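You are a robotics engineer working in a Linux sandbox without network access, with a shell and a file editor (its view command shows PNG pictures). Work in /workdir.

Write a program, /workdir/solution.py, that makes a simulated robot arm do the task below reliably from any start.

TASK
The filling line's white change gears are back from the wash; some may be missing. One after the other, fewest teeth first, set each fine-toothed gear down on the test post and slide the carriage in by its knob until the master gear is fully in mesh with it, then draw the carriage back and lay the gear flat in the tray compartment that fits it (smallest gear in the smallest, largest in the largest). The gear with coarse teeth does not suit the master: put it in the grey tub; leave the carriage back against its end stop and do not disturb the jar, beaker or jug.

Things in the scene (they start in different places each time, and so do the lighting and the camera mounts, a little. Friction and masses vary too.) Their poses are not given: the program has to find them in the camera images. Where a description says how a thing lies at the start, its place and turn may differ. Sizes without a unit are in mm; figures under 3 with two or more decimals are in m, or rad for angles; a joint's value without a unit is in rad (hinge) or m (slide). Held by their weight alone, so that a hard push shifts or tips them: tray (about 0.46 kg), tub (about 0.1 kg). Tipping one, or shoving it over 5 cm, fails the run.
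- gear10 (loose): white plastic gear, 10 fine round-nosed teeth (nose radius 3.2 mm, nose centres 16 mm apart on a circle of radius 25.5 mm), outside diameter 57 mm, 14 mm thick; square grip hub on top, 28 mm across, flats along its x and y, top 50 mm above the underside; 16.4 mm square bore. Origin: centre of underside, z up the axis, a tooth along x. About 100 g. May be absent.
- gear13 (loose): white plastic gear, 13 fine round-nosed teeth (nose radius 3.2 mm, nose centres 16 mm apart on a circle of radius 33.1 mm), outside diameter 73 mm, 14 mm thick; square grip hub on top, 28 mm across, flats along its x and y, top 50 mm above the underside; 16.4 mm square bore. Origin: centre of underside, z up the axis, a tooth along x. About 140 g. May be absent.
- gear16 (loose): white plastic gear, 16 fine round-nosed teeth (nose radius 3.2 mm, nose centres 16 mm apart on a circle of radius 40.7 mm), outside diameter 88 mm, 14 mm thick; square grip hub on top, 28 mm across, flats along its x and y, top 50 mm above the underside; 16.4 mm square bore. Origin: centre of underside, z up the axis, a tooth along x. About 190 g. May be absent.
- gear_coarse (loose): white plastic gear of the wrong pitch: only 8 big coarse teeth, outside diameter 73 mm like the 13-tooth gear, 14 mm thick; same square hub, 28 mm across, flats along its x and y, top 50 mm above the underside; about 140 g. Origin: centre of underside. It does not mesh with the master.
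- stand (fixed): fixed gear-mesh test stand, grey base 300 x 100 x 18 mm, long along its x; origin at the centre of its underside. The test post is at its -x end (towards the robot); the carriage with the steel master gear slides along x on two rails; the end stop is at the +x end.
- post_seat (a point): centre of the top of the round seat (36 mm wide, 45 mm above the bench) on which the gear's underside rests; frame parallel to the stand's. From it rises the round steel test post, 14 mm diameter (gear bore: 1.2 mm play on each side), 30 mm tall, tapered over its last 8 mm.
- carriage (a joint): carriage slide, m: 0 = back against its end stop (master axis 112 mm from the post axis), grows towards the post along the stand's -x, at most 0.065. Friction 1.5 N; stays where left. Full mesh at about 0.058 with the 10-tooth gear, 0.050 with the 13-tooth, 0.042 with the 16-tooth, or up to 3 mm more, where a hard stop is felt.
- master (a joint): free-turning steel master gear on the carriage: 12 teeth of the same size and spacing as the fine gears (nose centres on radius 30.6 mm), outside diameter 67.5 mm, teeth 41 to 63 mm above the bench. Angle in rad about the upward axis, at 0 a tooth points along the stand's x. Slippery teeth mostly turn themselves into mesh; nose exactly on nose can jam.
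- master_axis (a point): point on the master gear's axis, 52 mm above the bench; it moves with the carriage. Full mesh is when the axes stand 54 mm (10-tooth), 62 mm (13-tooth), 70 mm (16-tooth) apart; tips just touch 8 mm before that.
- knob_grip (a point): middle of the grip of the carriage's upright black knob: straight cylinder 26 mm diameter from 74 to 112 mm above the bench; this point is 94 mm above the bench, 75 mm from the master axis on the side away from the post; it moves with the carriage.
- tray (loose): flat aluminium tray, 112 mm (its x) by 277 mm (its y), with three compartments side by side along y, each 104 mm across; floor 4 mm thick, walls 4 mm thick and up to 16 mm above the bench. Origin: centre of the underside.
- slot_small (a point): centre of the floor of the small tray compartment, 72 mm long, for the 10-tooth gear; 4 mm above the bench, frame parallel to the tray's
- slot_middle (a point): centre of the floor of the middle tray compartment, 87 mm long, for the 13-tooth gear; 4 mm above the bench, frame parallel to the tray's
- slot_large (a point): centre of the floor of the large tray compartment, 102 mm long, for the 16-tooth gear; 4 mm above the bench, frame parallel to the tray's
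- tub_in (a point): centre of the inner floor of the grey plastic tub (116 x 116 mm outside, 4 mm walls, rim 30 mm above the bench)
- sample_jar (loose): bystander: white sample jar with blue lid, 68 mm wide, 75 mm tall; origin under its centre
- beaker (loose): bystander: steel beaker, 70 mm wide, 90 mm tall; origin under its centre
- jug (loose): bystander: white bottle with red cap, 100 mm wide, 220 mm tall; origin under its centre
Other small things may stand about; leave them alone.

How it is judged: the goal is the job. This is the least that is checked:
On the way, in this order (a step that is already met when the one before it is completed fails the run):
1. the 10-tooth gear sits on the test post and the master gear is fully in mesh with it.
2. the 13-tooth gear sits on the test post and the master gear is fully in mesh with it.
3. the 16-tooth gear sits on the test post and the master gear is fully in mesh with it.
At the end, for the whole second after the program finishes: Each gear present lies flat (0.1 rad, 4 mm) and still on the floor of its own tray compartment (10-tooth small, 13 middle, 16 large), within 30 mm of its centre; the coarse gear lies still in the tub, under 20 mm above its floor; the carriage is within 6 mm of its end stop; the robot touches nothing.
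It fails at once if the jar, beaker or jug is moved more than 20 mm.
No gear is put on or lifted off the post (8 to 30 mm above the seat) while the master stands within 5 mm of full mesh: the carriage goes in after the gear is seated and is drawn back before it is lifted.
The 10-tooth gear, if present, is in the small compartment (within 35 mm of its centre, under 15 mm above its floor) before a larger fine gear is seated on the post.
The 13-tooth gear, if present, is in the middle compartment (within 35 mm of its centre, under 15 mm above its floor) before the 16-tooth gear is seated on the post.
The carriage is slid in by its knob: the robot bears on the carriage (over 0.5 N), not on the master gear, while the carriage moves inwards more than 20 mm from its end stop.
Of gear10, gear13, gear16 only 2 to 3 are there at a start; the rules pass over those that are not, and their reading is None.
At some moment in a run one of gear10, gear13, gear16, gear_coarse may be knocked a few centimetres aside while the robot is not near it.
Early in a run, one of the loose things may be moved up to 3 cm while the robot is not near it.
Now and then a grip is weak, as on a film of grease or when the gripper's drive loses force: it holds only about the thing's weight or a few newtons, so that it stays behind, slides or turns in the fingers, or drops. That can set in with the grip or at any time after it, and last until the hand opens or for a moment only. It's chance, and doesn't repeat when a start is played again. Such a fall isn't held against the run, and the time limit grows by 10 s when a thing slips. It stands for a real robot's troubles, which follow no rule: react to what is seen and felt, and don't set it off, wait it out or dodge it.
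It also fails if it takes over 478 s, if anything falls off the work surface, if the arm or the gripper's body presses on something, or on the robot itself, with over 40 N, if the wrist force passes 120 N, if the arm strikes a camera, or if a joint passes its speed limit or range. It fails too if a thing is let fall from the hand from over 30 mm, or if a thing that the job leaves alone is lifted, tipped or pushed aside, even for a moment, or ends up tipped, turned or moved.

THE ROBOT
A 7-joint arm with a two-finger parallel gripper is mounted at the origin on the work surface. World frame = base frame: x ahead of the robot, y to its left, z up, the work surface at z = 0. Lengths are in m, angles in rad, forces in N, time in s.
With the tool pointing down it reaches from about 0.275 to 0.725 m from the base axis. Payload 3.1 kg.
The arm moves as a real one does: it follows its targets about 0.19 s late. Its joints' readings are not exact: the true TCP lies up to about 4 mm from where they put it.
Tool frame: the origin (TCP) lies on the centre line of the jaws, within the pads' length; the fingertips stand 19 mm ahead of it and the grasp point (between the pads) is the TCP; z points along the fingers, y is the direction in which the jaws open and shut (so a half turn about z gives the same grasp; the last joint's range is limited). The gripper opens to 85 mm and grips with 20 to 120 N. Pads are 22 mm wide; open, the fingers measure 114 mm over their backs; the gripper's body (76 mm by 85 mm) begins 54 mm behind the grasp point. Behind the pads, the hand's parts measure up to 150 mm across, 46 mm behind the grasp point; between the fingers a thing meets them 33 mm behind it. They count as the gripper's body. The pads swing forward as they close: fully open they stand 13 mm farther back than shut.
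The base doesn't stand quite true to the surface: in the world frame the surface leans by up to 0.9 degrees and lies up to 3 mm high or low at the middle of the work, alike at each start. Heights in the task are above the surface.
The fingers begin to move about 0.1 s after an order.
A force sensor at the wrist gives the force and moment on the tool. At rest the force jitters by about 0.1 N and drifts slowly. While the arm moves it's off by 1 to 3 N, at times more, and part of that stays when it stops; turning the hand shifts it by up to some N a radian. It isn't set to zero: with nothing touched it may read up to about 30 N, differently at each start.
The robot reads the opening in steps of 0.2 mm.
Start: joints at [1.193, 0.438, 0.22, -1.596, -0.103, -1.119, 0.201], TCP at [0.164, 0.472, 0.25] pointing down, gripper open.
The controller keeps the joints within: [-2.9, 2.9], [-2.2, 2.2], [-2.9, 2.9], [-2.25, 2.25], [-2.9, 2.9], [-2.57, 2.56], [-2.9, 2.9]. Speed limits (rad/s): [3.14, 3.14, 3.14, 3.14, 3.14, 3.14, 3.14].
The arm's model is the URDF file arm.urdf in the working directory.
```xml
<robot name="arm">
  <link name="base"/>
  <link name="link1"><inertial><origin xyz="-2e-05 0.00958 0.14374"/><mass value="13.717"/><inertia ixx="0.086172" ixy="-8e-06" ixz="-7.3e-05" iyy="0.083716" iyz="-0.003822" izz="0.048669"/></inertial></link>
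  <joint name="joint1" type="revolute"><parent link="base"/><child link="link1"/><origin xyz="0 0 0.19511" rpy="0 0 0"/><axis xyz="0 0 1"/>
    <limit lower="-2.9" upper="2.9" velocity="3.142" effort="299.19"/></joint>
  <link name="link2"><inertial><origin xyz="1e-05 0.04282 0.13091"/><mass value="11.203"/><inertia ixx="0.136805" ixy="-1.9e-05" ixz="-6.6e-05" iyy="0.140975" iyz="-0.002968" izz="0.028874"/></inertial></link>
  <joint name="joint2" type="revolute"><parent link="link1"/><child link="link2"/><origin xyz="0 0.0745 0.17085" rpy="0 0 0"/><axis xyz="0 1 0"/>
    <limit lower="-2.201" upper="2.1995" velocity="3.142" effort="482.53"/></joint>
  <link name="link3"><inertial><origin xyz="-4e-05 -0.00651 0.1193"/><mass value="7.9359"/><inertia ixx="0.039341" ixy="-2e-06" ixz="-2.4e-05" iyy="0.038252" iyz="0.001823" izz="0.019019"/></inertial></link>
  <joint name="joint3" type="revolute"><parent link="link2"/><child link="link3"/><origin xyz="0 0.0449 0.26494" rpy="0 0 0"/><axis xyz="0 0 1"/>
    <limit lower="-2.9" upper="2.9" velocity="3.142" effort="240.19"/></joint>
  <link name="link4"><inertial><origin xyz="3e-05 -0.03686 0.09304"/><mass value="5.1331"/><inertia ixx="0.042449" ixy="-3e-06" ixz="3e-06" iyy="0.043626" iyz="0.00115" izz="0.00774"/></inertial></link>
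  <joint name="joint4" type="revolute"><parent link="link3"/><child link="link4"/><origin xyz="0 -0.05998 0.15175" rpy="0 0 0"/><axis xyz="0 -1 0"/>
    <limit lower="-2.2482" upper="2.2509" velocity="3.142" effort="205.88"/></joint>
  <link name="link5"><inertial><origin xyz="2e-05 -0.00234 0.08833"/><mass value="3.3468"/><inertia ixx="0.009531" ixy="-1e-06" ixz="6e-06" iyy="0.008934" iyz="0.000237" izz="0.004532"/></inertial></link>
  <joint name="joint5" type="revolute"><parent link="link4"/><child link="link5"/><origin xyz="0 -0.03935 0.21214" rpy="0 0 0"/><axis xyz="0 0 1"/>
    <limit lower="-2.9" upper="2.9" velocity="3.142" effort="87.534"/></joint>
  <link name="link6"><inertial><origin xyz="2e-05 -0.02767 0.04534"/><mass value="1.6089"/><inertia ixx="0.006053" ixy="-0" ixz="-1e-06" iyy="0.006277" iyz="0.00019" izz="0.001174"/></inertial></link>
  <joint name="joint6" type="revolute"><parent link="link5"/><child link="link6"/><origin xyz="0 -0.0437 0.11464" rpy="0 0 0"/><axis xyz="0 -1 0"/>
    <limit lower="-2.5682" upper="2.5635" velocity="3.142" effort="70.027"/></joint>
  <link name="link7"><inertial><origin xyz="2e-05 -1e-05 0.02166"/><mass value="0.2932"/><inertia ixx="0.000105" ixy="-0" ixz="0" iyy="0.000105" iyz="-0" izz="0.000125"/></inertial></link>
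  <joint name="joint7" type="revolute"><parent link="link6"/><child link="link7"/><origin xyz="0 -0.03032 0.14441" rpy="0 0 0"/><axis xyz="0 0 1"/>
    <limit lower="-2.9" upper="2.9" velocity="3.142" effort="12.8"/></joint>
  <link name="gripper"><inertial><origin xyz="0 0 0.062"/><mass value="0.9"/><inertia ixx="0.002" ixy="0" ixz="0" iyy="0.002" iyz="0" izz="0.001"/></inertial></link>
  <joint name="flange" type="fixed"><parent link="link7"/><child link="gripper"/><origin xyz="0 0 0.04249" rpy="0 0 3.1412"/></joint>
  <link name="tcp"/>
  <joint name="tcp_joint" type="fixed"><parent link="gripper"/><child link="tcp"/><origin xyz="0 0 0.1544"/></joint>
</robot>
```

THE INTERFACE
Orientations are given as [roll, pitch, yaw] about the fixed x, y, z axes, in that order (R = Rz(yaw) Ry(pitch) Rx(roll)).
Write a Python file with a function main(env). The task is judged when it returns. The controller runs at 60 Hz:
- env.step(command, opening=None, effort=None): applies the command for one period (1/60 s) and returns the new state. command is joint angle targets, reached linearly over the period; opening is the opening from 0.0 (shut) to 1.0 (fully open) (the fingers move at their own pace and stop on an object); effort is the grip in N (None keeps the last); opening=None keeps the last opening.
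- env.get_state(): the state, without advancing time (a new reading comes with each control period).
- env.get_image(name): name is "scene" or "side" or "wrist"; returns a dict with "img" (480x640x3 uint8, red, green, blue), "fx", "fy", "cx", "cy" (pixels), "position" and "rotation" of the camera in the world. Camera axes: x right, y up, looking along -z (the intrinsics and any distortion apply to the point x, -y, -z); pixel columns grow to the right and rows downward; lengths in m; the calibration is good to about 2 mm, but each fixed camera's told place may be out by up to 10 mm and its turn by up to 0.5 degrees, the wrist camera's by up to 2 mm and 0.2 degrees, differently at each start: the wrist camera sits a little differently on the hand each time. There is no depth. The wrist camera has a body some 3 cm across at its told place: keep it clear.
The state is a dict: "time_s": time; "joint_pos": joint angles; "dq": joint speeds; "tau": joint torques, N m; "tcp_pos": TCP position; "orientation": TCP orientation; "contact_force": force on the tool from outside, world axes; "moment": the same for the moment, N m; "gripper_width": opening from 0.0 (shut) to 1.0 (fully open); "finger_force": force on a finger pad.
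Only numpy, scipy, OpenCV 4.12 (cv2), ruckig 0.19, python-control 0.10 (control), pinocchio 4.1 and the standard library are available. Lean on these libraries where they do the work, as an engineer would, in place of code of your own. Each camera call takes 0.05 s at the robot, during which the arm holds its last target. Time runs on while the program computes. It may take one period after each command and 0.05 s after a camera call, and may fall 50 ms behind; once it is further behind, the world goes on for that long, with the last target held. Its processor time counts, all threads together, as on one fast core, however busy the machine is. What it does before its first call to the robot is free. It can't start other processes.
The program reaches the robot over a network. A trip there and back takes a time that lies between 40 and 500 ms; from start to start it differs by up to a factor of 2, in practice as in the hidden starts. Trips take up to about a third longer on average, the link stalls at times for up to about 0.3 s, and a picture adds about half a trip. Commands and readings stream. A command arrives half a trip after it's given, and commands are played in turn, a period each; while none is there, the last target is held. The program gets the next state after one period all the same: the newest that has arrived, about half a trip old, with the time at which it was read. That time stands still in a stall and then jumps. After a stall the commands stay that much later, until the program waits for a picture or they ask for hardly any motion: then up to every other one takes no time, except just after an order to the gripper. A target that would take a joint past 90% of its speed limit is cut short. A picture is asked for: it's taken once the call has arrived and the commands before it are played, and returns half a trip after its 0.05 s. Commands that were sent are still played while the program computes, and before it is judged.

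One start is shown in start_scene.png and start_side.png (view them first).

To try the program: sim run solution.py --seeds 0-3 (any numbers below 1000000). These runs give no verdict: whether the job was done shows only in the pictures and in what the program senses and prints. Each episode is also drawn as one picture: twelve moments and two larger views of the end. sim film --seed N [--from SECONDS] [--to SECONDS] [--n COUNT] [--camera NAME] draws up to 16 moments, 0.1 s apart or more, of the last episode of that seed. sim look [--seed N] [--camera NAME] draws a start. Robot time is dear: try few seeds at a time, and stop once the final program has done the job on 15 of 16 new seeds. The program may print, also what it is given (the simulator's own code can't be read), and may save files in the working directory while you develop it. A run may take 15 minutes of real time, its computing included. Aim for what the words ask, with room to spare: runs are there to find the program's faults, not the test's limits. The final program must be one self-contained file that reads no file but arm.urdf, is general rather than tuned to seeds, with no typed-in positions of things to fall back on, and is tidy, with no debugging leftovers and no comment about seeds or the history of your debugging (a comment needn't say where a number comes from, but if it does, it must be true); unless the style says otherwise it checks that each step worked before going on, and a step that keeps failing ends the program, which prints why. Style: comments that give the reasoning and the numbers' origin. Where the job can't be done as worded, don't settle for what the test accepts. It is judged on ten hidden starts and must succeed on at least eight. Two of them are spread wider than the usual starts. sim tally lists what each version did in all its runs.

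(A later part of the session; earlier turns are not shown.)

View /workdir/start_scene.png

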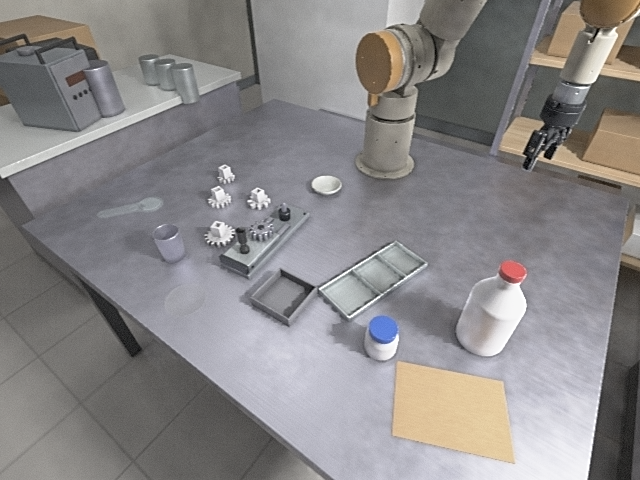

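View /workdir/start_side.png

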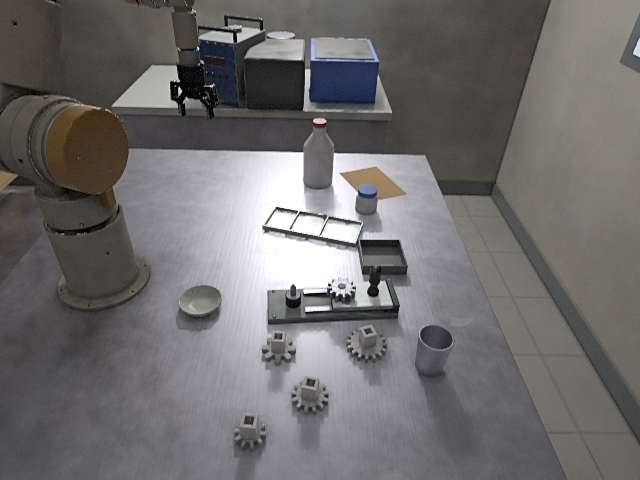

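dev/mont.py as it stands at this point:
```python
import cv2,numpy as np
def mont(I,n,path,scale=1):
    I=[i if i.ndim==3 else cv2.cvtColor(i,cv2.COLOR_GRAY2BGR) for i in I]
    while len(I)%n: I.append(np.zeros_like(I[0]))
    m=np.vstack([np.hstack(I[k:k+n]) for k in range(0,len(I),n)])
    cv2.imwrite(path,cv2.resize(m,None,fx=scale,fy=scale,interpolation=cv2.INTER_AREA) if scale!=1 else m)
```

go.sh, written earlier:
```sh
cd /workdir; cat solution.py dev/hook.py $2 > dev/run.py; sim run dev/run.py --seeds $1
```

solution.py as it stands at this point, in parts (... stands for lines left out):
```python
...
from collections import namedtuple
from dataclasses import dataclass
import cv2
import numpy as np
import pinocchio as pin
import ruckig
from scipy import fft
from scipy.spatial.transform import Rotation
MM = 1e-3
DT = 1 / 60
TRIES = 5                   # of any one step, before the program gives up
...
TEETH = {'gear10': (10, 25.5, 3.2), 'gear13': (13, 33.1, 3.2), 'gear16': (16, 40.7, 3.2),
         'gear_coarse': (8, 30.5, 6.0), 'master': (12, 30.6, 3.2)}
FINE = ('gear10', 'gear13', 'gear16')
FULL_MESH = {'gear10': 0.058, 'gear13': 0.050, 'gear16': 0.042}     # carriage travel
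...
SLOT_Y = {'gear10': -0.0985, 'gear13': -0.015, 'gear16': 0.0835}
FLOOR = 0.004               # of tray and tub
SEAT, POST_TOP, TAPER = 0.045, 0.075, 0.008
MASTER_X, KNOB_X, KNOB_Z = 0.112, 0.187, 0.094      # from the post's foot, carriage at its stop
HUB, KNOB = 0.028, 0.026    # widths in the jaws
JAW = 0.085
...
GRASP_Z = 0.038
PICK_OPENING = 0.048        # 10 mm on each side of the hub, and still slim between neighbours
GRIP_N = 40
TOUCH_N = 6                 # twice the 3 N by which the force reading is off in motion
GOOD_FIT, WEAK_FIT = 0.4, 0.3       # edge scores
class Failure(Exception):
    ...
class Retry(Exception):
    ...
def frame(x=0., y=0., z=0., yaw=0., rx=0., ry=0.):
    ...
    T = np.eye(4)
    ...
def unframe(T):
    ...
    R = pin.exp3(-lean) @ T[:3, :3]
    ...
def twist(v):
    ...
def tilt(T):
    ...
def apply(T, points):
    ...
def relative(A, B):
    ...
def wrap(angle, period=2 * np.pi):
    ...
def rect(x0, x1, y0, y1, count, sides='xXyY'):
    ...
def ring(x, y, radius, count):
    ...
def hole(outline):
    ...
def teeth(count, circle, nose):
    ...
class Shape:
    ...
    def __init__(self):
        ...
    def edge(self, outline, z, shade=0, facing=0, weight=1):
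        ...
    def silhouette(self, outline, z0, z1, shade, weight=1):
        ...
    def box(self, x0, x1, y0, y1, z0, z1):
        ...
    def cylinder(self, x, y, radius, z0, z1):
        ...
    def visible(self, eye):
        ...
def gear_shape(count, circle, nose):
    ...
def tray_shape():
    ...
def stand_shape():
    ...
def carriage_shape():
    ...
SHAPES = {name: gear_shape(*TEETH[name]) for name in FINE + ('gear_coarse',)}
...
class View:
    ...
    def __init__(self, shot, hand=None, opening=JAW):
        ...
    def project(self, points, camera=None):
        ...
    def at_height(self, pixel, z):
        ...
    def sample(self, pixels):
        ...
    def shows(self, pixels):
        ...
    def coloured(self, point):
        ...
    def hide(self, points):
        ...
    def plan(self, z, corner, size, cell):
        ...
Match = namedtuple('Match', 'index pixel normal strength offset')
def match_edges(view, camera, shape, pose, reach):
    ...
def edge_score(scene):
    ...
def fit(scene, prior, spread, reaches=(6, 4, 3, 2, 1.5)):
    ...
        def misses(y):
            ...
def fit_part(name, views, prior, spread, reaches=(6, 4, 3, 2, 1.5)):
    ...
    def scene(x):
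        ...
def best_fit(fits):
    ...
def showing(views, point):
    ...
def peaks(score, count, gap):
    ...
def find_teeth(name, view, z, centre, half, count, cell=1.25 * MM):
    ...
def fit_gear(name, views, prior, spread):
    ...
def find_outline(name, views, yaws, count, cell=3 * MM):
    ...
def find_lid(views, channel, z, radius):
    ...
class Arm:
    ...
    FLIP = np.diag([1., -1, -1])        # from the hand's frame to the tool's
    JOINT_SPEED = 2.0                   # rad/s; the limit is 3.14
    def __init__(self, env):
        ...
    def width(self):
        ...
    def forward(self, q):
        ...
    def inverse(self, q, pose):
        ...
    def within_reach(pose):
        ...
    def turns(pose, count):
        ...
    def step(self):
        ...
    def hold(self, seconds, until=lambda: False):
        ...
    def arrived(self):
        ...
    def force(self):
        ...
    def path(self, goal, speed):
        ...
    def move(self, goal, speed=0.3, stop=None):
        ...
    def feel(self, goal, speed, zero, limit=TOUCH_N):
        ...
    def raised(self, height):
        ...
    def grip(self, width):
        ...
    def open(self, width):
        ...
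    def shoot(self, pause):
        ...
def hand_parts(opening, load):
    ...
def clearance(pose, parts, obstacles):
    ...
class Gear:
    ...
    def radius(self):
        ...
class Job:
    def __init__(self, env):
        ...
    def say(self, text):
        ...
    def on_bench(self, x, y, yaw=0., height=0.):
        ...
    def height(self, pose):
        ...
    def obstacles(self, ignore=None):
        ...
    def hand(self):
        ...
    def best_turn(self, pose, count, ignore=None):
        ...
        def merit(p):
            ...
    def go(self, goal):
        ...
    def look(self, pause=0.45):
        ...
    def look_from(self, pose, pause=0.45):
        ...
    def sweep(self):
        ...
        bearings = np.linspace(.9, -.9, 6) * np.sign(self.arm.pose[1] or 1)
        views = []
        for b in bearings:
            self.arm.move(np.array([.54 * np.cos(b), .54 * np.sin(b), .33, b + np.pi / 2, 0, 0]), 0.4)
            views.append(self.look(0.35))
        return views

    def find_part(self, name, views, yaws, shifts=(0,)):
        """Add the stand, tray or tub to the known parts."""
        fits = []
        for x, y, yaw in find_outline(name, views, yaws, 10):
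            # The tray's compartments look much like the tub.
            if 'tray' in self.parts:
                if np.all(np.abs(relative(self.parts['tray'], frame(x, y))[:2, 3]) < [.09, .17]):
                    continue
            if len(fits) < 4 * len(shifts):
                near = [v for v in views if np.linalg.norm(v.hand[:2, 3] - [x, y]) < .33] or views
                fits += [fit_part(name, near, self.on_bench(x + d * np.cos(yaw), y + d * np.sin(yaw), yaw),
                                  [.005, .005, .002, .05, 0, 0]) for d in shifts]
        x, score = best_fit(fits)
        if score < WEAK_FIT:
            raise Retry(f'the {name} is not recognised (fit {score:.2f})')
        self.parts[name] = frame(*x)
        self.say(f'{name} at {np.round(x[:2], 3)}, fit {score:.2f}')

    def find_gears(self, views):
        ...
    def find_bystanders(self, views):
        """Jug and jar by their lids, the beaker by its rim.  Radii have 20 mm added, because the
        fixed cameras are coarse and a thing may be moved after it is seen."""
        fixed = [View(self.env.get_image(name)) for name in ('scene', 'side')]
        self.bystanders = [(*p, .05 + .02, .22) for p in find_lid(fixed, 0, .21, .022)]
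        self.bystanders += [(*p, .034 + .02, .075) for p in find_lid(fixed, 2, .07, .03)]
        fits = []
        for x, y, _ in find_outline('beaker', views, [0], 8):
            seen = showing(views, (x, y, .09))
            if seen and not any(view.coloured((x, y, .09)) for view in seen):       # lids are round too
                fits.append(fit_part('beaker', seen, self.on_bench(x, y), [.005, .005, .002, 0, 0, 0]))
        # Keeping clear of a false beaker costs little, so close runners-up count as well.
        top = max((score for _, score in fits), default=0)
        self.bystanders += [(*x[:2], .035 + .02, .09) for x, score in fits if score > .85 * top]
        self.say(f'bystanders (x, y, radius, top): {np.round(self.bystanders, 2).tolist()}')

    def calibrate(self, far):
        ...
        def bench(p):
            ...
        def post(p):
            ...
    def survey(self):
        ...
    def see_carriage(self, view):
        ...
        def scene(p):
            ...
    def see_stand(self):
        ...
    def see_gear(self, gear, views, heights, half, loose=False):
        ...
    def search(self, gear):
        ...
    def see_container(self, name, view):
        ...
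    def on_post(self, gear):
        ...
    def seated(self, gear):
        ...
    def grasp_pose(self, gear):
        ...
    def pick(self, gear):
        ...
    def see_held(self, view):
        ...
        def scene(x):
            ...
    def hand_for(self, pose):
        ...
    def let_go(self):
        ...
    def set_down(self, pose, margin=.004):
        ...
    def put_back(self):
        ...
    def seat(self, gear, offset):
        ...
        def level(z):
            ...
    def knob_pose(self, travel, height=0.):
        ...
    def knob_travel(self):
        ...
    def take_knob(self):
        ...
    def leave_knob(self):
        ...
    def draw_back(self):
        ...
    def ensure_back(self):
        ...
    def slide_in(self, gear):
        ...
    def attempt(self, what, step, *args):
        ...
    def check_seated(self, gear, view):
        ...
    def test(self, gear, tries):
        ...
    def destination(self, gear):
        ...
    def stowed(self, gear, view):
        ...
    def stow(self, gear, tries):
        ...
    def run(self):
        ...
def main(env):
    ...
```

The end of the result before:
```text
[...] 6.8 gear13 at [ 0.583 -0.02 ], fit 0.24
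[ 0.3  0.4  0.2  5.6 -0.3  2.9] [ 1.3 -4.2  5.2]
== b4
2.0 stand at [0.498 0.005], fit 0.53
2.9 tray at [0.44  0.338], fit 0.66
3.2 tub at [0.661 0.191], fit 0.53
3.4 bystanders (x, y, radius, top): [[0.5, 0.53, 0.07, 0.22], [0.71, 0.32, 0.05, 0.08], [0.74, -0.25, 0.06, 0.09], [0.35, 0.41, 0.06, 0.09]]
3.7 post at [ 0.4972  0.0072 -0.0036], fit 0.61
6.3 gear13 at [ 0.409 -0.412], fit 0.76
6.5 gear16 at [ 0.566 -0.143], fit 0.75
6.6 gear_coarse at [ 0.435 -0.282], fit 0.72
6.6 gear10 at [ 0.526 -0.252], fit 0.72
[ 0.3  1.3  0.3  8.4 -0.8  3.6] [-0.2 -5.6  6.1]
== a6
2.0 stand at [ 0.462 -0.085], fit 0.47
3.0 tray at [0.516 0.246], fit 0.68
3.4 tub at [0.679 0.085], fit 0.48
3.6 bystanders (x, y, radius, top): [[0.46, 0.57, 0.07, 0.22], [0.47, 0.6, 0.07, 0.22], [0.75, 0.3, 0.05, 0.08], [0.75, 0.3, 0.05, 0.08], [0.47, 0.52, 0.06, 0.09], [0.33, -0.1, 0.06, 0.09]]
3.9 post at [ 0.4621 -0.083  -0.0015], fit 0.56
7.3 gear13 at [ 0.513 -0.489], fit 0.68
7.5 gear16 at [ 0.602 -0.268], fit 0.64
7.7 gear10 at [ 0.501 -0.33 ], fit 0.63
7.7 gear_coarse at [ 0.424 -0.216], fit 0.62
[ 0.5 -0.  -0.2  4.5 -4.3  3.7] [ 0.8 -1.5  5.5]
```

```bash
cd /workdir; python - <<'E'
s=open('solution.py').read()
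def rep(a,b):
    global s
    assert s.count(a)==1,a
    s=s.replace(a,b)
rep('''            # The tray's compartments look much like the tub.
            if 'tray' in self.parts:
                if np.all(np.abs(relative(self.parts['tray'], frame(x, y))[:2, 3]) < [.09, .17]):
                    continue
            if len(fits) < 4 * len(shifts):
''','''            if len(fits) < 4 * len(shifts) and self.vacant(x, y):
''')
rep('''    def find_part(self''','''    def vacant(self, x, y):
        """False on or just beside a known part: a tray compartment looks much like the tub, say."""
        for name, pose in self.parts.items():
            outline, p = SHAPES[name].points[:, :2], relative(pose, frame(x, y))[:2, 3]
            if np.all((p > outline.min(0) - .025) & (p < outline.max(0) + .025)):
                return False
        return True

    def find_part(self''')
rep("find_outline('beaker', views, [0], 8)","find_outline('beaker', views, [0], 16)")
rep("if seen and not any(view.coloured((x, y, .09)) for view in seen):       # lids are round too","lid = any(view.coloured((x, y, .09)) for view in seen)      # lids are round too\n            if seen and not lid and self.vacant(x, y):")
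rep("x, score = best_fit(fits)\n        if score < WEAK_FIT:","x, score = best_fit(fits or [(None, 0)])\n        if score < WEAK_FIT:")
open('solution.py','w').write(s)
E
time bash dev/go.sh 0
```

```text
seed 0: ran (329.93 s, 7.07 s of it while the program computed)
  peaks (forces smoothed over 0.04 s; joint_speed as a share of its limit): {'wrist_N': 37.77, 'joint_speed': 0.6}
  printed:
      15.4 s  stand at [ 0.454 -0.132], fit 0.56
      15.4 s  tray at [0.474 0.434], fit 0.61
      15.4 s  tub at [0.64  0.285], fit 0.39
      15.4 s  bystanders (x, y, radius, top): [[0.47, 0.59, 0.07, 0.22], [0.49, 0.59, 0.07, 0.22], [0.69, 0.48, 0.05, 0.08], [0.74, -0.25, 0.06, 0.09]]
      29.8 s  post at [ 0.4558 -0.1288 -0.0026], fit 0.60
      29.8 s      . calibrate [-0.9, -1.0, -0.3, 6.1, 1.5, 4.6][2.3, -6.9, 5.8][455.8, -128.8, -2.6, -171.9, 5.8, 7.5]
      29.8 s  gear_coarse at [ 0.58 -0.31], fit 0.69
      29.8 s  gear16 at [ 0.338 -0.283], fit 0.68
      29.8 s  gear13 at [ 0.476 -0.271], fit 0.64
      29.8 s  gear10 at [ 0.536 -0.468], fit 0.63
      34.8 s      . see_carriage 7.0 sc 0.31 v11
      38.7 s      . see_gear gear10 True [537.5, -468.3, -3.3, 688.7, 5.8, 6.3] sc 0.66 v12
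      44.7 s      . held [0.0, 0.0, -38.0, 0.0, -0.0][-0.0, 0.2, -38.3, -0.6, -3.5] sc 0.56 v13 w 27.3
      48.7 s      . held [-0.0, 0.2, -38.3, -0.6, -3.5][0.5, -0.5, -38.1, -0.8, -8.0] sc 0.57 v14 w 27.3
      56.4 s      . feel seat True short 2.7 [-4.   2.6 24.7]
      61.2 s      . see_carriage 7.2 sc 0.31 v15
      61.2 s      . see_gear gear10 True [1.2, -0.3, 46.2, 1100.5, -0.0, -1.1] sc 0.72 v15
      77.9 s      . see_carriage 61.0 sc 0.53 v16
      77.9 s  gear10: carriage at 63.0 mm by the hand, 61.0 mm by eye, full mesh from 58 mm, no stop felt
      84.6 s      . draw_back -1.0
      87.4 s      . see_carriage -0.8 sc 0.33 v17
      87.4 s      . see_gear gear10 True [-1.7, -0.9, 46.2, 1020.9, -0.1, -1.0] sc 0.69 v17
      90.4 s      . see_gear gear10 True [-1.4, -0.5, 46.2, 1020.3, 0.2, -1.2] sc 0.69 v18
      98.7 s      . feel pick False short 0.0 [ 7.7 -6.5 -2.4]
      99.8 s      . held [-1.0, 0.0, -36.8, 0.8, -0.9][-1.3, 0.5, -36.7, -0.0, -7.2] sc 0.58 v19 w 27.3
     104.3 s      . held [-1.3, 0.5, -36.7, -0.0, -7.2][-1.5, 0.2, -36.5, -0.4, -7.7] sc 0.63 v20 w 27.3
     104.3 s      . see_container tray[476.9, 436.8, 1.9, -1919.2] sc 0.69 v20
     111.2 s      . feel set_down True short 0.6 [-0.7 -0.2  7.1]
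     114.6 s      . see_container tray[476.8, 436.8, 2.0, -1920.7] sc 0.64 v21
     114.6 s      . see_gear gear10 True [385.2, 471.1, 6.0, 34.6, 5.6, 6.3] sc 0.74 v21
     114.6 s  gear10 is in the tray
     119.7 s      . see_gear gear13 True [475.9, -270.4, -1.4, 2279.1, 5.8, 6.8] sc 0.64 v22
     126.0 s      . held [0.0, 0.0, -38.0, 0.0, 0.0][-0.3, 0.3, -38.7, -0.0, -3.9] sc 0.57 v23 w 27.3
     129.3 s      . held [-0.3, 0.3, -38.7, -0.0, -3.9][-0.1, 0.2, -38.9, -0.2, -8.9] sc 0.64 v24 w 27.3
     137.1 s      . feel seat True short 2.6 [-4.4  2.3 25. ]
     142.0 s      . see_carriage -0.2 sc 0.69 v25
     142.0 s      . see_gear gear13 True [1.0, -0.3, 46.2, 1788.6, 0.3, -1.1] sc 0.79 v25
     158.9 s      . see_carriage 53.9 sc 0.48 v26
     158.9 s  gear13: carriage at 55.0 mm by the hand, 53.9 mm by eye, full mesh from 50 mm, no stop felt
     165.2 s      . draw_back -1.0
     168.1 s      . see_carriage -0.1 sc 0.72 v27
     168.1 s      . see_gear gear13 True [-1.3, 0.0, 46.1, 1697.9, 0.2, -1.0] sc 0.74 v27
     171.2 s      . see_gear gear13 True [-0.8, -0.4, 46.1, 1697.3, 0.0, -1.7] sc 0.75 v28
     179.6 s      . feel pick False short 0.0 [ 9.6 -0.7 -3.2]
     180.7 s      . held [-0.8, 0.0, -36.9, -0.2, -1.6][-1.0, 0.5, -36.9, -0.5, -7.5] sc 0.68 v29 w 27.3
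     185.0 s      . held [-1.0, 0.5, -36.9, -0.5, -7.5][-1.0, -0.2, -37.3, -0.4, -8.7] sc 0.63 v30 w 27.3
     185.0 s      . see_container tray[477.4, 435.7, 2.7, -1916.7] sc 0.70 v30
     195.3 s      . see_container tray[477.3, 435.6, 2.7, -1914.5] sc 0.63 v31
     195.3 s      . see_gear gear13 True [463.9, 440.5, 5.6, 833.2, 4.9, 6.7] sc 0.63 v31
     195.3 s  gear13 is in the tray
     200.4 s      . see_gear gear16 True [337.9, -284.5, -1.5, 125.8, 4.6, 6.2] sc 0.65 v32
     206.5 s      . held [-0.0, 0.0, -38.0, -0.0, 0.0][-0.5, 0.0, -38.2, 0.1, -7.3] sc 0.73 v33 w 27.3
     209.9 s      . held [-0.5, 0.0, -38.2, 0.1, -7.3][-0.2, -0.2, -38.1, 0.4, -9.7] sc 0.59 v34 w 27.3
     217.2 s      . feel seat True short 2.8 [-3.4  2.4 22.2]
     221.6 s      . see_carriage -0.7 sc 0.31 v35
     221.6 s      . see_gear gear16 True [1.4, -1.1, 46.6, 592.1, -0.8, -0.7] sc 0.73 v35
     238.5 s      . see_carriage 45.5 sc 0.53 v36
     238.5 s  gear16: carriage at 47.0 mm by the hand, 45.5 mm by eye, full mesh from 42 mm, no stop felt
     245.4 s      . draw_back -1.0
     248.3 s      . see_carriage -0.7 sc 0.31 v37
     248.3 s      . see_gear gear16 True [-0.8, -1.1, 46.7, 589.0, -0.9, -0.7] sc 0.73 v37
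     250.9 s      . see_gear gear16 True [-0.5, -0.9, 46.7, 591.5, -1.1, -1.4] sc 0.69 v38
     257.7 s      . feel pick False short 0.0 [ 5.3  0.4 -2.5]
     258.9 s      . held [0.5, 0.0, -36.3, 0.6, -1.7][-0.2, 0.1, -36.3, 0.5, -7.5] sc 0.57 v39 w 27.3
     275.0 s      . held [-0.2, 0.1, -36.3, 0.5, -7.5][-0.2, 0.1, -36.3, 0.5, -7.5] sc 0.33 v40 w 48.0
     275.0 s  stowing gear16: gear16 slipped in the hand
     277.8 s      . see_gear gear16 True [337.5, -284.0, -1.8, 1216.4, 6.0, 6.3] sc 0.72 v41
     285.2 s      . held [0.0, 0.0, -38.0, 0.0, 0.0][0.1, 0.5, -38.1, -0.5, -7.8] sc 0.72 v42 w 27.3
     290.5 s      . held [0.1, 0.5, -38.1, -0.5, -7.8][-0.0, -0.2, -38.8, 0.3, -14.6] sc 0.42 v43 w 27.3
     290.5 s      . see_container tray[477.5, 436.9, 2.9, -1920.7] sc 0.58 v43
     300.9 s      . see_container tray[475.1, 442.9, 1.5, -1922.9] sc 0.57 v44
     300.9 s      . see_gear gear16 True [557.0, 407.9, 4.8, 1227.1, 5.4, 6.1] sc 0.65 v44
     300.9 s  gear16 is in the tray
     306.1 s      . see_gear gear_coarse True [581.3, -309.9, -2.8, 863.5, 5.1, 6.5] sc 0.66 v45
     312.0 s      . held [-0.0, 0.0, -38.0, -0.0, 0.0][-0.2, -0.4, -38.5, -0.5, -6.5] sc 0.69 v46 w 27.3
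     317.8 s      . held [-0.2, -0.4, -38.5, -0.5, -6.5][-0.6, 0.2, -38.5, -0.9, -9.9] sc 0.60 v47 w 27.3
     317.8 s      . see_container tub[641.4, 290.2, -0.3, 1373.0] sc 0.44 v47
     324.2 s      . feel set_down True short 1.9 [-1.4  0.3 12.7]
     327.7 s      . see_container tub[641.3, 290.0, -0.5, 1370.3] sc 0.57 v48
     327.7 s      . see_gear gear_coarse True [643.1, 289.5, 3.6, 969.0, 5.5, 6.7] sc 0.67 v48
     327.7 s  gear_coarse is in the tub
     327.7 s  done
    log r109895
seed 0 drawn, picture: /workdir/pics/film_10_0.png
1 run

real	10m41.087s
user	0m0.051s
sys	0m0.017s
```

View /workdir/pics/film_10_0.png

```bash
cd /workdir/dev; cat > sv.py <<'E'
import pickle,sys;from mont import *
L=pickle.load(open(f'data/{sys.argv[1]}.pkl','rb'))
I=[]
for k in sys.argv[2:]:
    v=L['views'][int(k)]; i=v['shot']['img'][...,::-1].copy(); cv2.putText(i,f"{k} {v['t']:.1f}",(5,470),0,.7,(0,255,255),2); I.append(i)
mont(I,3,'m.png')
E
python sv.py r109895 11 25 16 13 14 39 40 43 47; python -c "import matplotlib; print('mpl')"; ls -la data; ls -lat /tmp/bash_jobs*/ | head -3
```

View /workdir/dev/m.png

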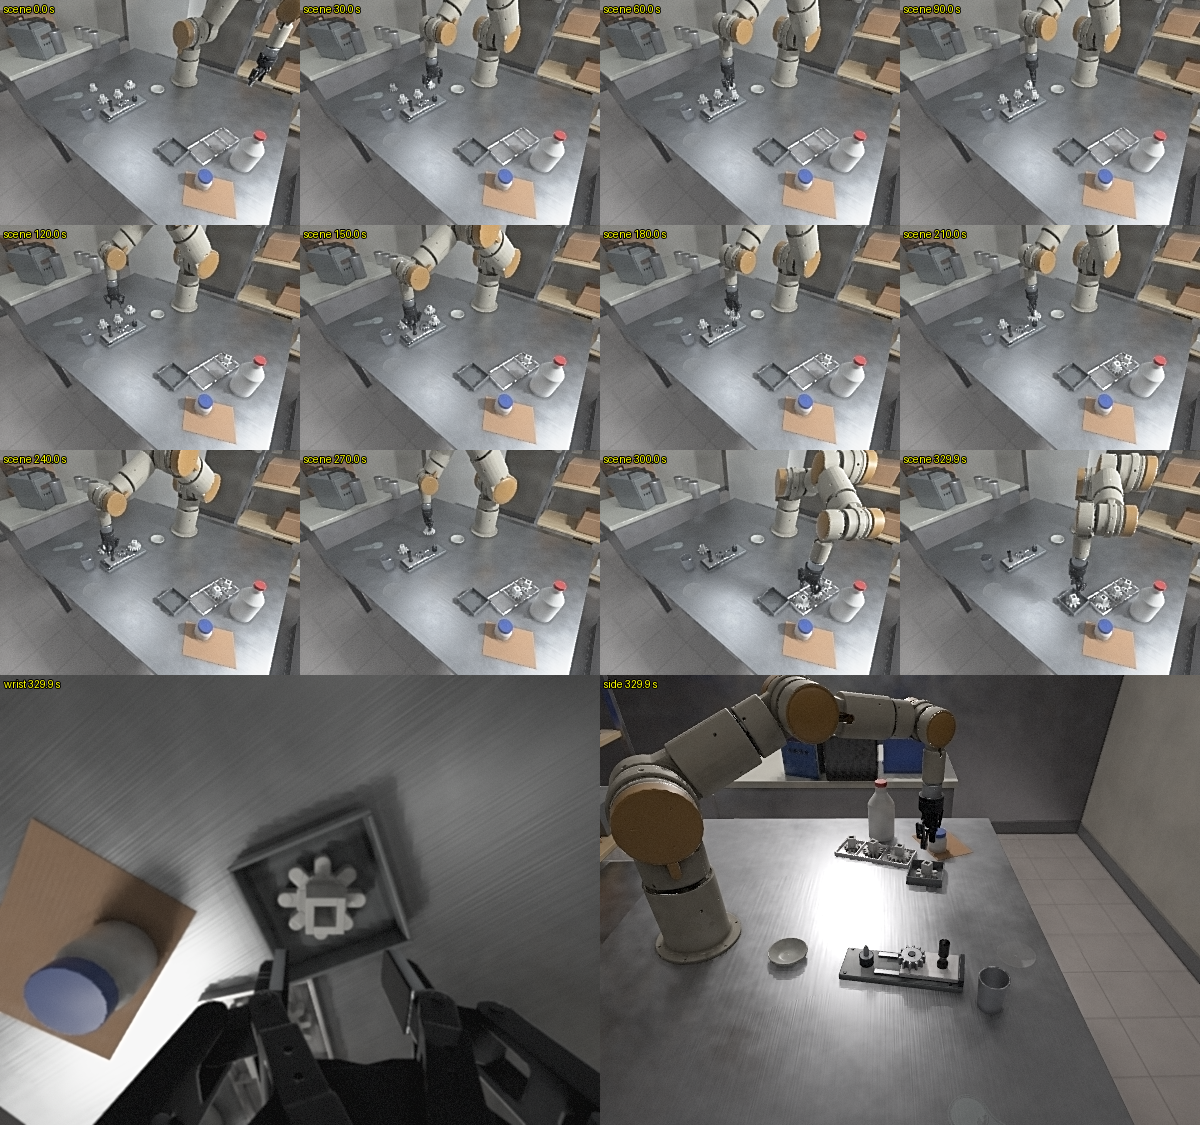

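```text
mpl
total 115236
drwxr-xr-x 2 agent agent     4096 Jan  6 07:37 .
drwxr-xr-x 3 agent agent     4096 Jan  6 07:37 ..
-rw-r--r-- 1 agent agent 12915248 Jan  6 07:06 a6.pkl
-rw-r--r-- 1 agent agent 11070256 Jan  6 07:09 b0.pkl
-rw-r--r-- 1 agent agent 11070256 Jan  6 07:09 b1.pkl
-rw-r--r-- 1 agent agent 11070256 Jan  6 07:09 b2.pkl
-rw-r--r-- 1 agent agent 11070256 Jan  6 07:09 b3.pkl
-rw-r--r-- 1 agent agent 11070256 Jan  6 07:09 b4.pkl
-rw-r--r-- 1 agent agent 49717209 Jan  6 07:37 r109895.pkl
total 12
drwx------ 2 agent agent 4096 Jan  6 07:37 8cda0dccc800
drwx------ 3 agent agent 4096 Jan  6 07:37 .
```

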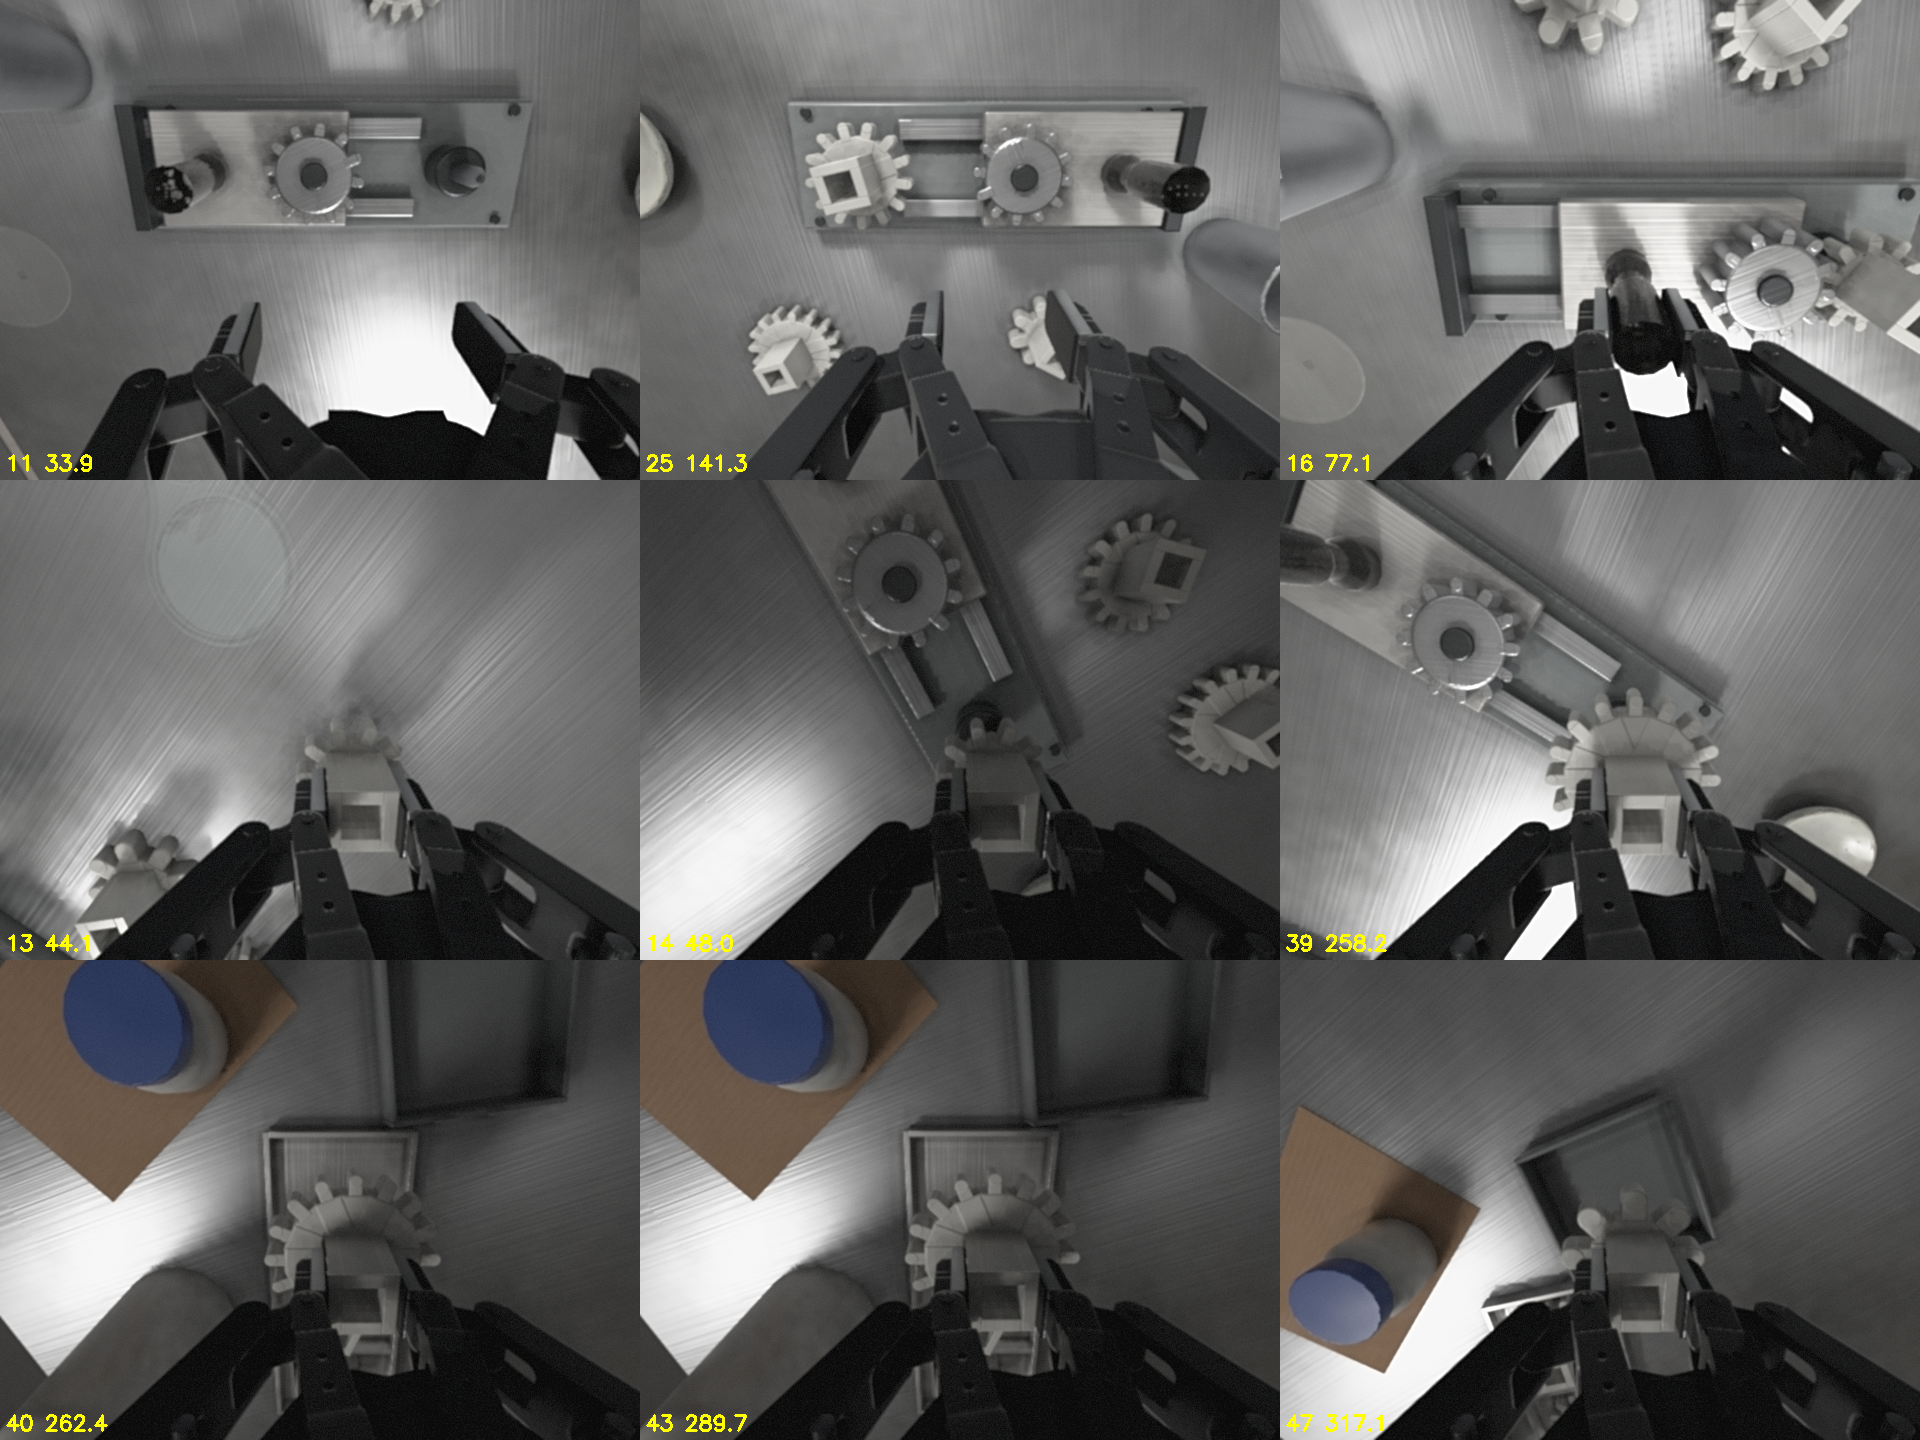

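```bash
cd /workdir/dev; cat > pl.py <<'E'
import pickle,sys,numpy as np,matplotlib; matplotlib.use('Agg'); import matplotlib.pyplot as P
L=pickle.load(open(f'data/{sys.argv[1]}.pkl','rb')); S=np.array(L['states'])
W=[tuple(map(float,a.split('-'))) for a in sys.argv[2:]]
f,A=P.subplots(4,len(W),figsize=(6*len(W),11),squeeze=False)
for k,(a,b) in enumerate(W):
    s=S[(S[:,0]>a)&(S[:,0]<b)]; t=s[:,0]
    A[0,k].plot(t,1e3*(s[:,1:4]-s[-1,1:4]),':'); A[0,k].set_prop_cycle(None); A[0,k].plot(t,1e3*(s[:,7:10]-s[-1,1:4]))
    A[1,k].plot(t,1e3*(s[:,7:10]-s[:,1:4])); A[1,k].set_ylim(-3,3)
    A[2,k].plot(t,s[:,10:13]-s[0,10:13]); A[3,k].plot(t,s[:,13]*1e3,t,s[:,14],t,s[:,15]*1e3)
    for x in A[:,k]: x.grid()
P.tight_layout(); P.savefig('m.png',dpi=80)
E
python pl.py r109895 46-61 63-85 88-101 152-166
```

View /workdir/dev/m.png

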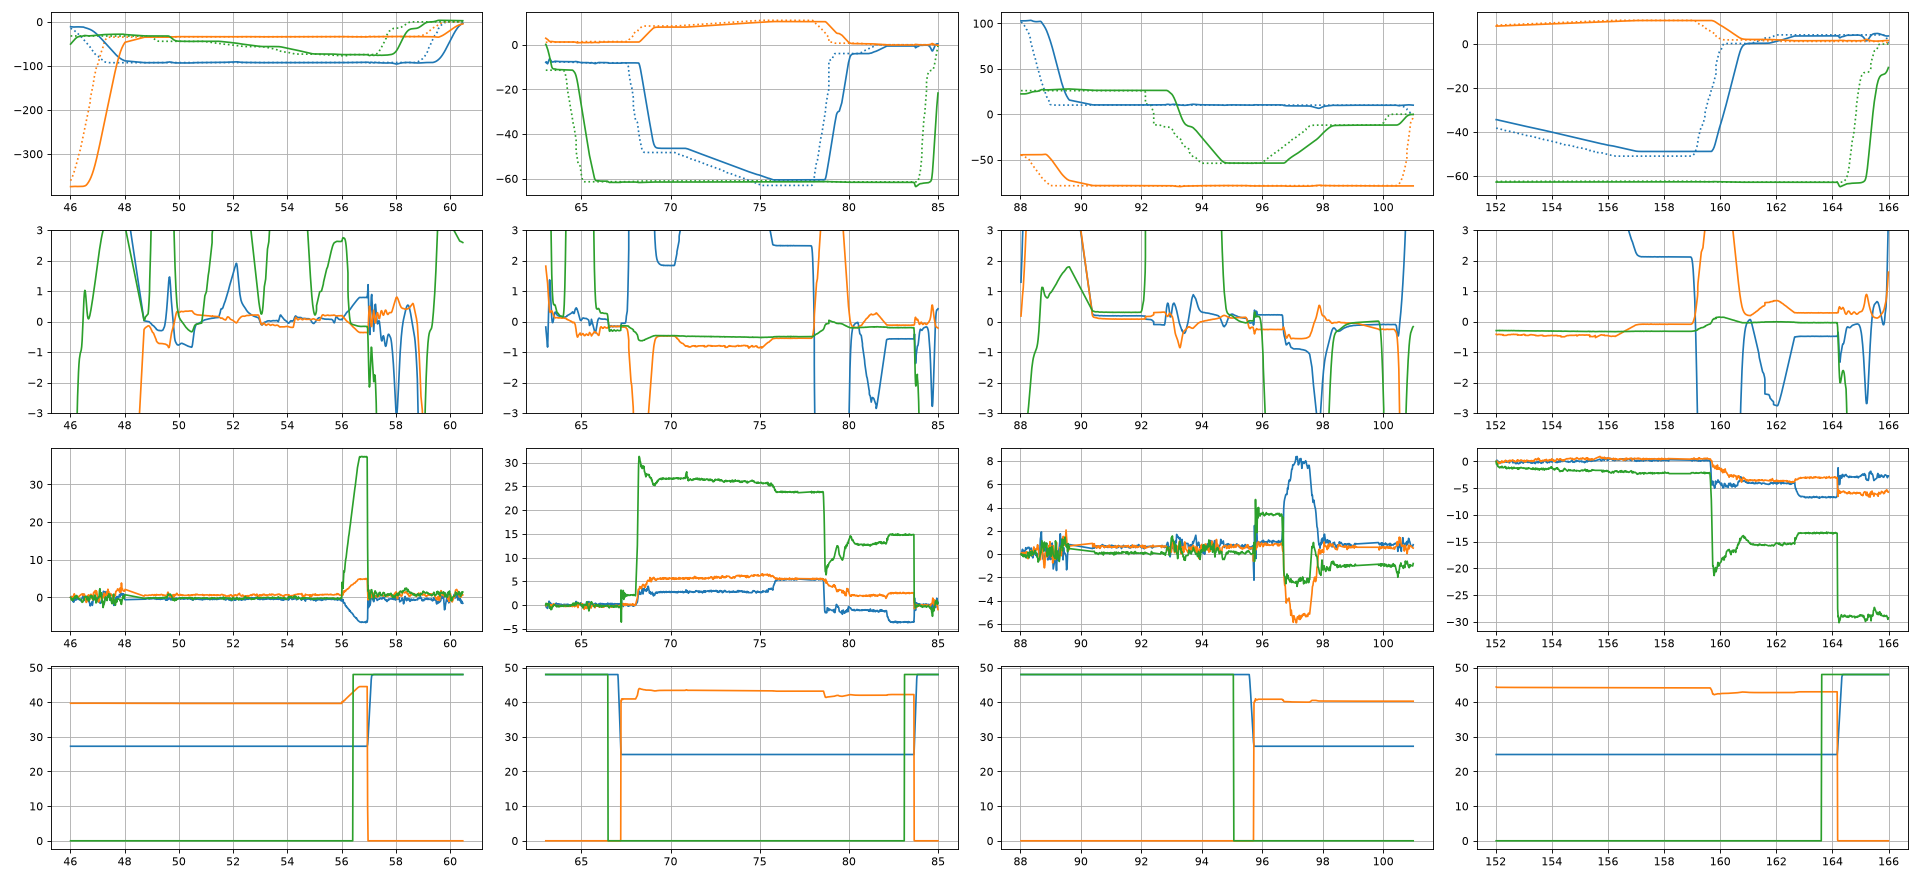

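```bash
cd /workdir/dev; cat > t5.py <<'E'
import sys; sys.path.insert(0,'/workdir')
import solution as S, numpy as np, pickle, cv2
from solution import *
np.set_printoptions(precision=2,suppress=True,linewidth=200)
L=pickle.load(open(f'data/{sys.argv[1]}.pkl','rb')); J=L['job']; st=J['parts']['stand']
for k,d in enumerate(L['views']):
    if d['hand'] is None: continue
    v=View(d['shot'],d['hand'],d['opening']); v.camera=v.told@twist(J['mount'])
    h=unframe(relative(st,d['hand']))
    if np.hypot(h[0]-.08,h[1])>.15 or h[2]>.25: continue
    sc=lambda p:[(v,v.camera,SHAPES['stand'],st@frame(*p))]
    p,s=fit(sc,np.zeros(6),[.002,.002,0,0,0,0],(3,2,1.5)); p2,s2=fit(sc,np.zeros(6),[.002,.002,.003,.01,0,0],(3,2,1.5))
    m=relative(d['hand'],v.told)
    print(k,d['who'][-4:-2],h[:4]*[1e3,1e3,1e3,1],p[:2]*1e3,round(s,2),p2[:4]*1e3,round(s2,2),m[:3,3]*1e3)
E
OMP_NUM_THREADS=1 python t5.py r109895
```

```text
8 ['calibrate', 'look_from'] [ -1.78  -2.43 138.76   1.58] [ 0.03 -0.13] 0.59 [ 0.13 -0.57 -1.2   2.38] 0.59 [ 80.44  17.53 124.37]
9 ['calibrate', 'look_from'] [ -1.91  -2.52 138.76   0.01] [0.05 0.02] 0.68 [-0.08 -0.   -0.3   0.29] 0.68 [ 80.13  17.66 124.34]
10 ['calibrate', 'look_from'] [ -1.91  -2.52 138.76  -1.56] [-0.04 -0.  ] 0.54 [-0.05 -0.03  0.13 -3.93] 0.55 [ 80.13  17.65 124.35]
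11 ['see_stand', 'look_from'] [ 85.    50.25 159.75  -1.57] [-0.6  -0.94] 0.54 [ 0.41 -0.85  1.96  0.25] 0.57 [ 80.42  17.49 124.58]
14 ['test', 'seat'] [ -0.17  -0.4  127.3   -0.46] [ 0.09 -0.19] 0.46 [-0.05 -0.18 -1.    0.14] 0.46 [ 80.57  16.84 124.51]
15 ['see_stand', 'look_from'] [ 84.99  49.96 159.87  -1.57] [-0.89 -1.14] 0.39 [ 0.37 -1.11  2.01 -1.32] 0.44 [ 80.62  17.56 124.68]
16 ['test', 'slide_in'] [126.55  -0.11  97.53  -1.57] [-0.95  0.62] 0.22 [ 0.43  0.15  1.85 -1.19] 0.29 [ 80.13  17.65 124.34]
17 ['see_stand', 'look_from'] [ 85.07  49.48 159.8   -1.57] [-0.67 -1.03] 0.41 [ 0.48 -1.03  1.81 -0.65] 0.45 [ 80.36  18.17 124.72]
18 ['pick', 'look_from'] [ -0.47   0.59 163.34  -0.55] [ 0.43 -0.65] 0.48 [ 0.21 -0.54 -0.36 -0.49] 0.48 [ 80.07  17.84 124.52]
19 ['stow', 'pick'] [ -0.4   -0.07 125.01  -0.55] [-0.23 -0.07] 0.45 [-0.36  0.04 -0.45 -3.  ] 0.46 [ 80.04  17.67 124.29]
22 ['pick', 'look_from'] [  43.27 -135.94  121.21    0.88] [-0.06  0.62] 0.43 [-0.02  1.11  1.28 -8.07] 0.6 [ 80.31  17.58 124.48]
23 ['test', 'pick'] [  43.67 -135.97   65.06    0.88] [-0.17 -0.05] 0.42 [-0.41  0.26 -0.56 -2.38] 0.43 [ 79.95  17.6  124.04]
24 ['test', 'seat'] [ -0.34  -1.28 128.09   0.22] [-0.36  0.02] 0.45 [-0.19 -0.06  0.23  1.33] 0.46 [ 80.28  17.58 124.52]
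25 ['see_stand', 'look_from'] [ 84.97 -50.08 160.36   1.57] [-0.37  0.39] 0.5 [-0.62  0.68  0.73 -2.52] 0.54 [ 80.21  17.65 124.69]
26 ['test', 'slide_in'] [134.11   0.28  97.7    1.57] [0.33 0.03] 0.22 [ 0.02  0.31  0.59 -3.51] 0.23 [ 80.13  17.65 124.35]
27 ['see_stand', 'look_from'] [ 85.04 -49.78 160.19   1.57] [-0.1   0.42] 0.47 [-0.09  0.65  0.06 -2.76] 0.49 [ 79.99  17.56 124.38]
28 ['pick', 'look_from'] [ -0.4    0.06 163.59   0.13] [ 0.58 -0.1 ] 0.5 [ 0.71  0.03  0.09 -2.3 ] 0.51 [ 80.05  16.39 124.64]
29 ['stow', 'pick'] [ -0.4   -0.04 125.02   0.13] [-0.5 -0. ] 0.45 [-0.42  0.1   0.39 -1.05] 0.45 [ 80.11  17.72 124.32]
34 ['test', 'seat'] [  0.74  -0.15 127.29  -0.97] [0.21 0.1 ] 0.38 [ 0.43 -0.29  1.67  0.1 ] 0.41 [ 80.45  17.27 124.5 ]
35 ['see_stand', 'look_from'] [ 85.    50.1  159.89  -1.57] [-0.16 -1.02] 0.31 [ 0.5  -0.96  1.83 -1.56] 0.37 [ 80.6  17.5 124.8]
36 ['test', 'slide_in'] [142.05  -0.41  97.76  -1.57] [-0.17  0.55] 0.23 [-0.69  0.54 -0.7   0.59] 0.23 [ 80.13  17.65 124.35]
37 ['see_stand', 'look_from'] [ 85.18  50.02 159.95  -1.57] [-0.12 -1.17] 0.31 [ 0.64 -1.07  1.22 -2.69] 0.36 [ 80.5   17.76 124.08]
38 ['pick', 'look_from'] [ -0.55   0.45 163.26  -0.98] [ 0.23 -0.65] 0.36 [ 0.43 -1.09  1.02 -4.73] 0.42 [ 79.65  18.25 124.47]
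39 ['stow', 'pick'] [ -0.39  -0.08 125.02  -0.98] [-0.11  0.02] 0.35 [ 0.14 -0.24  1.24  1.73] 0.39 [ 80.13  17.64 124.34]
```

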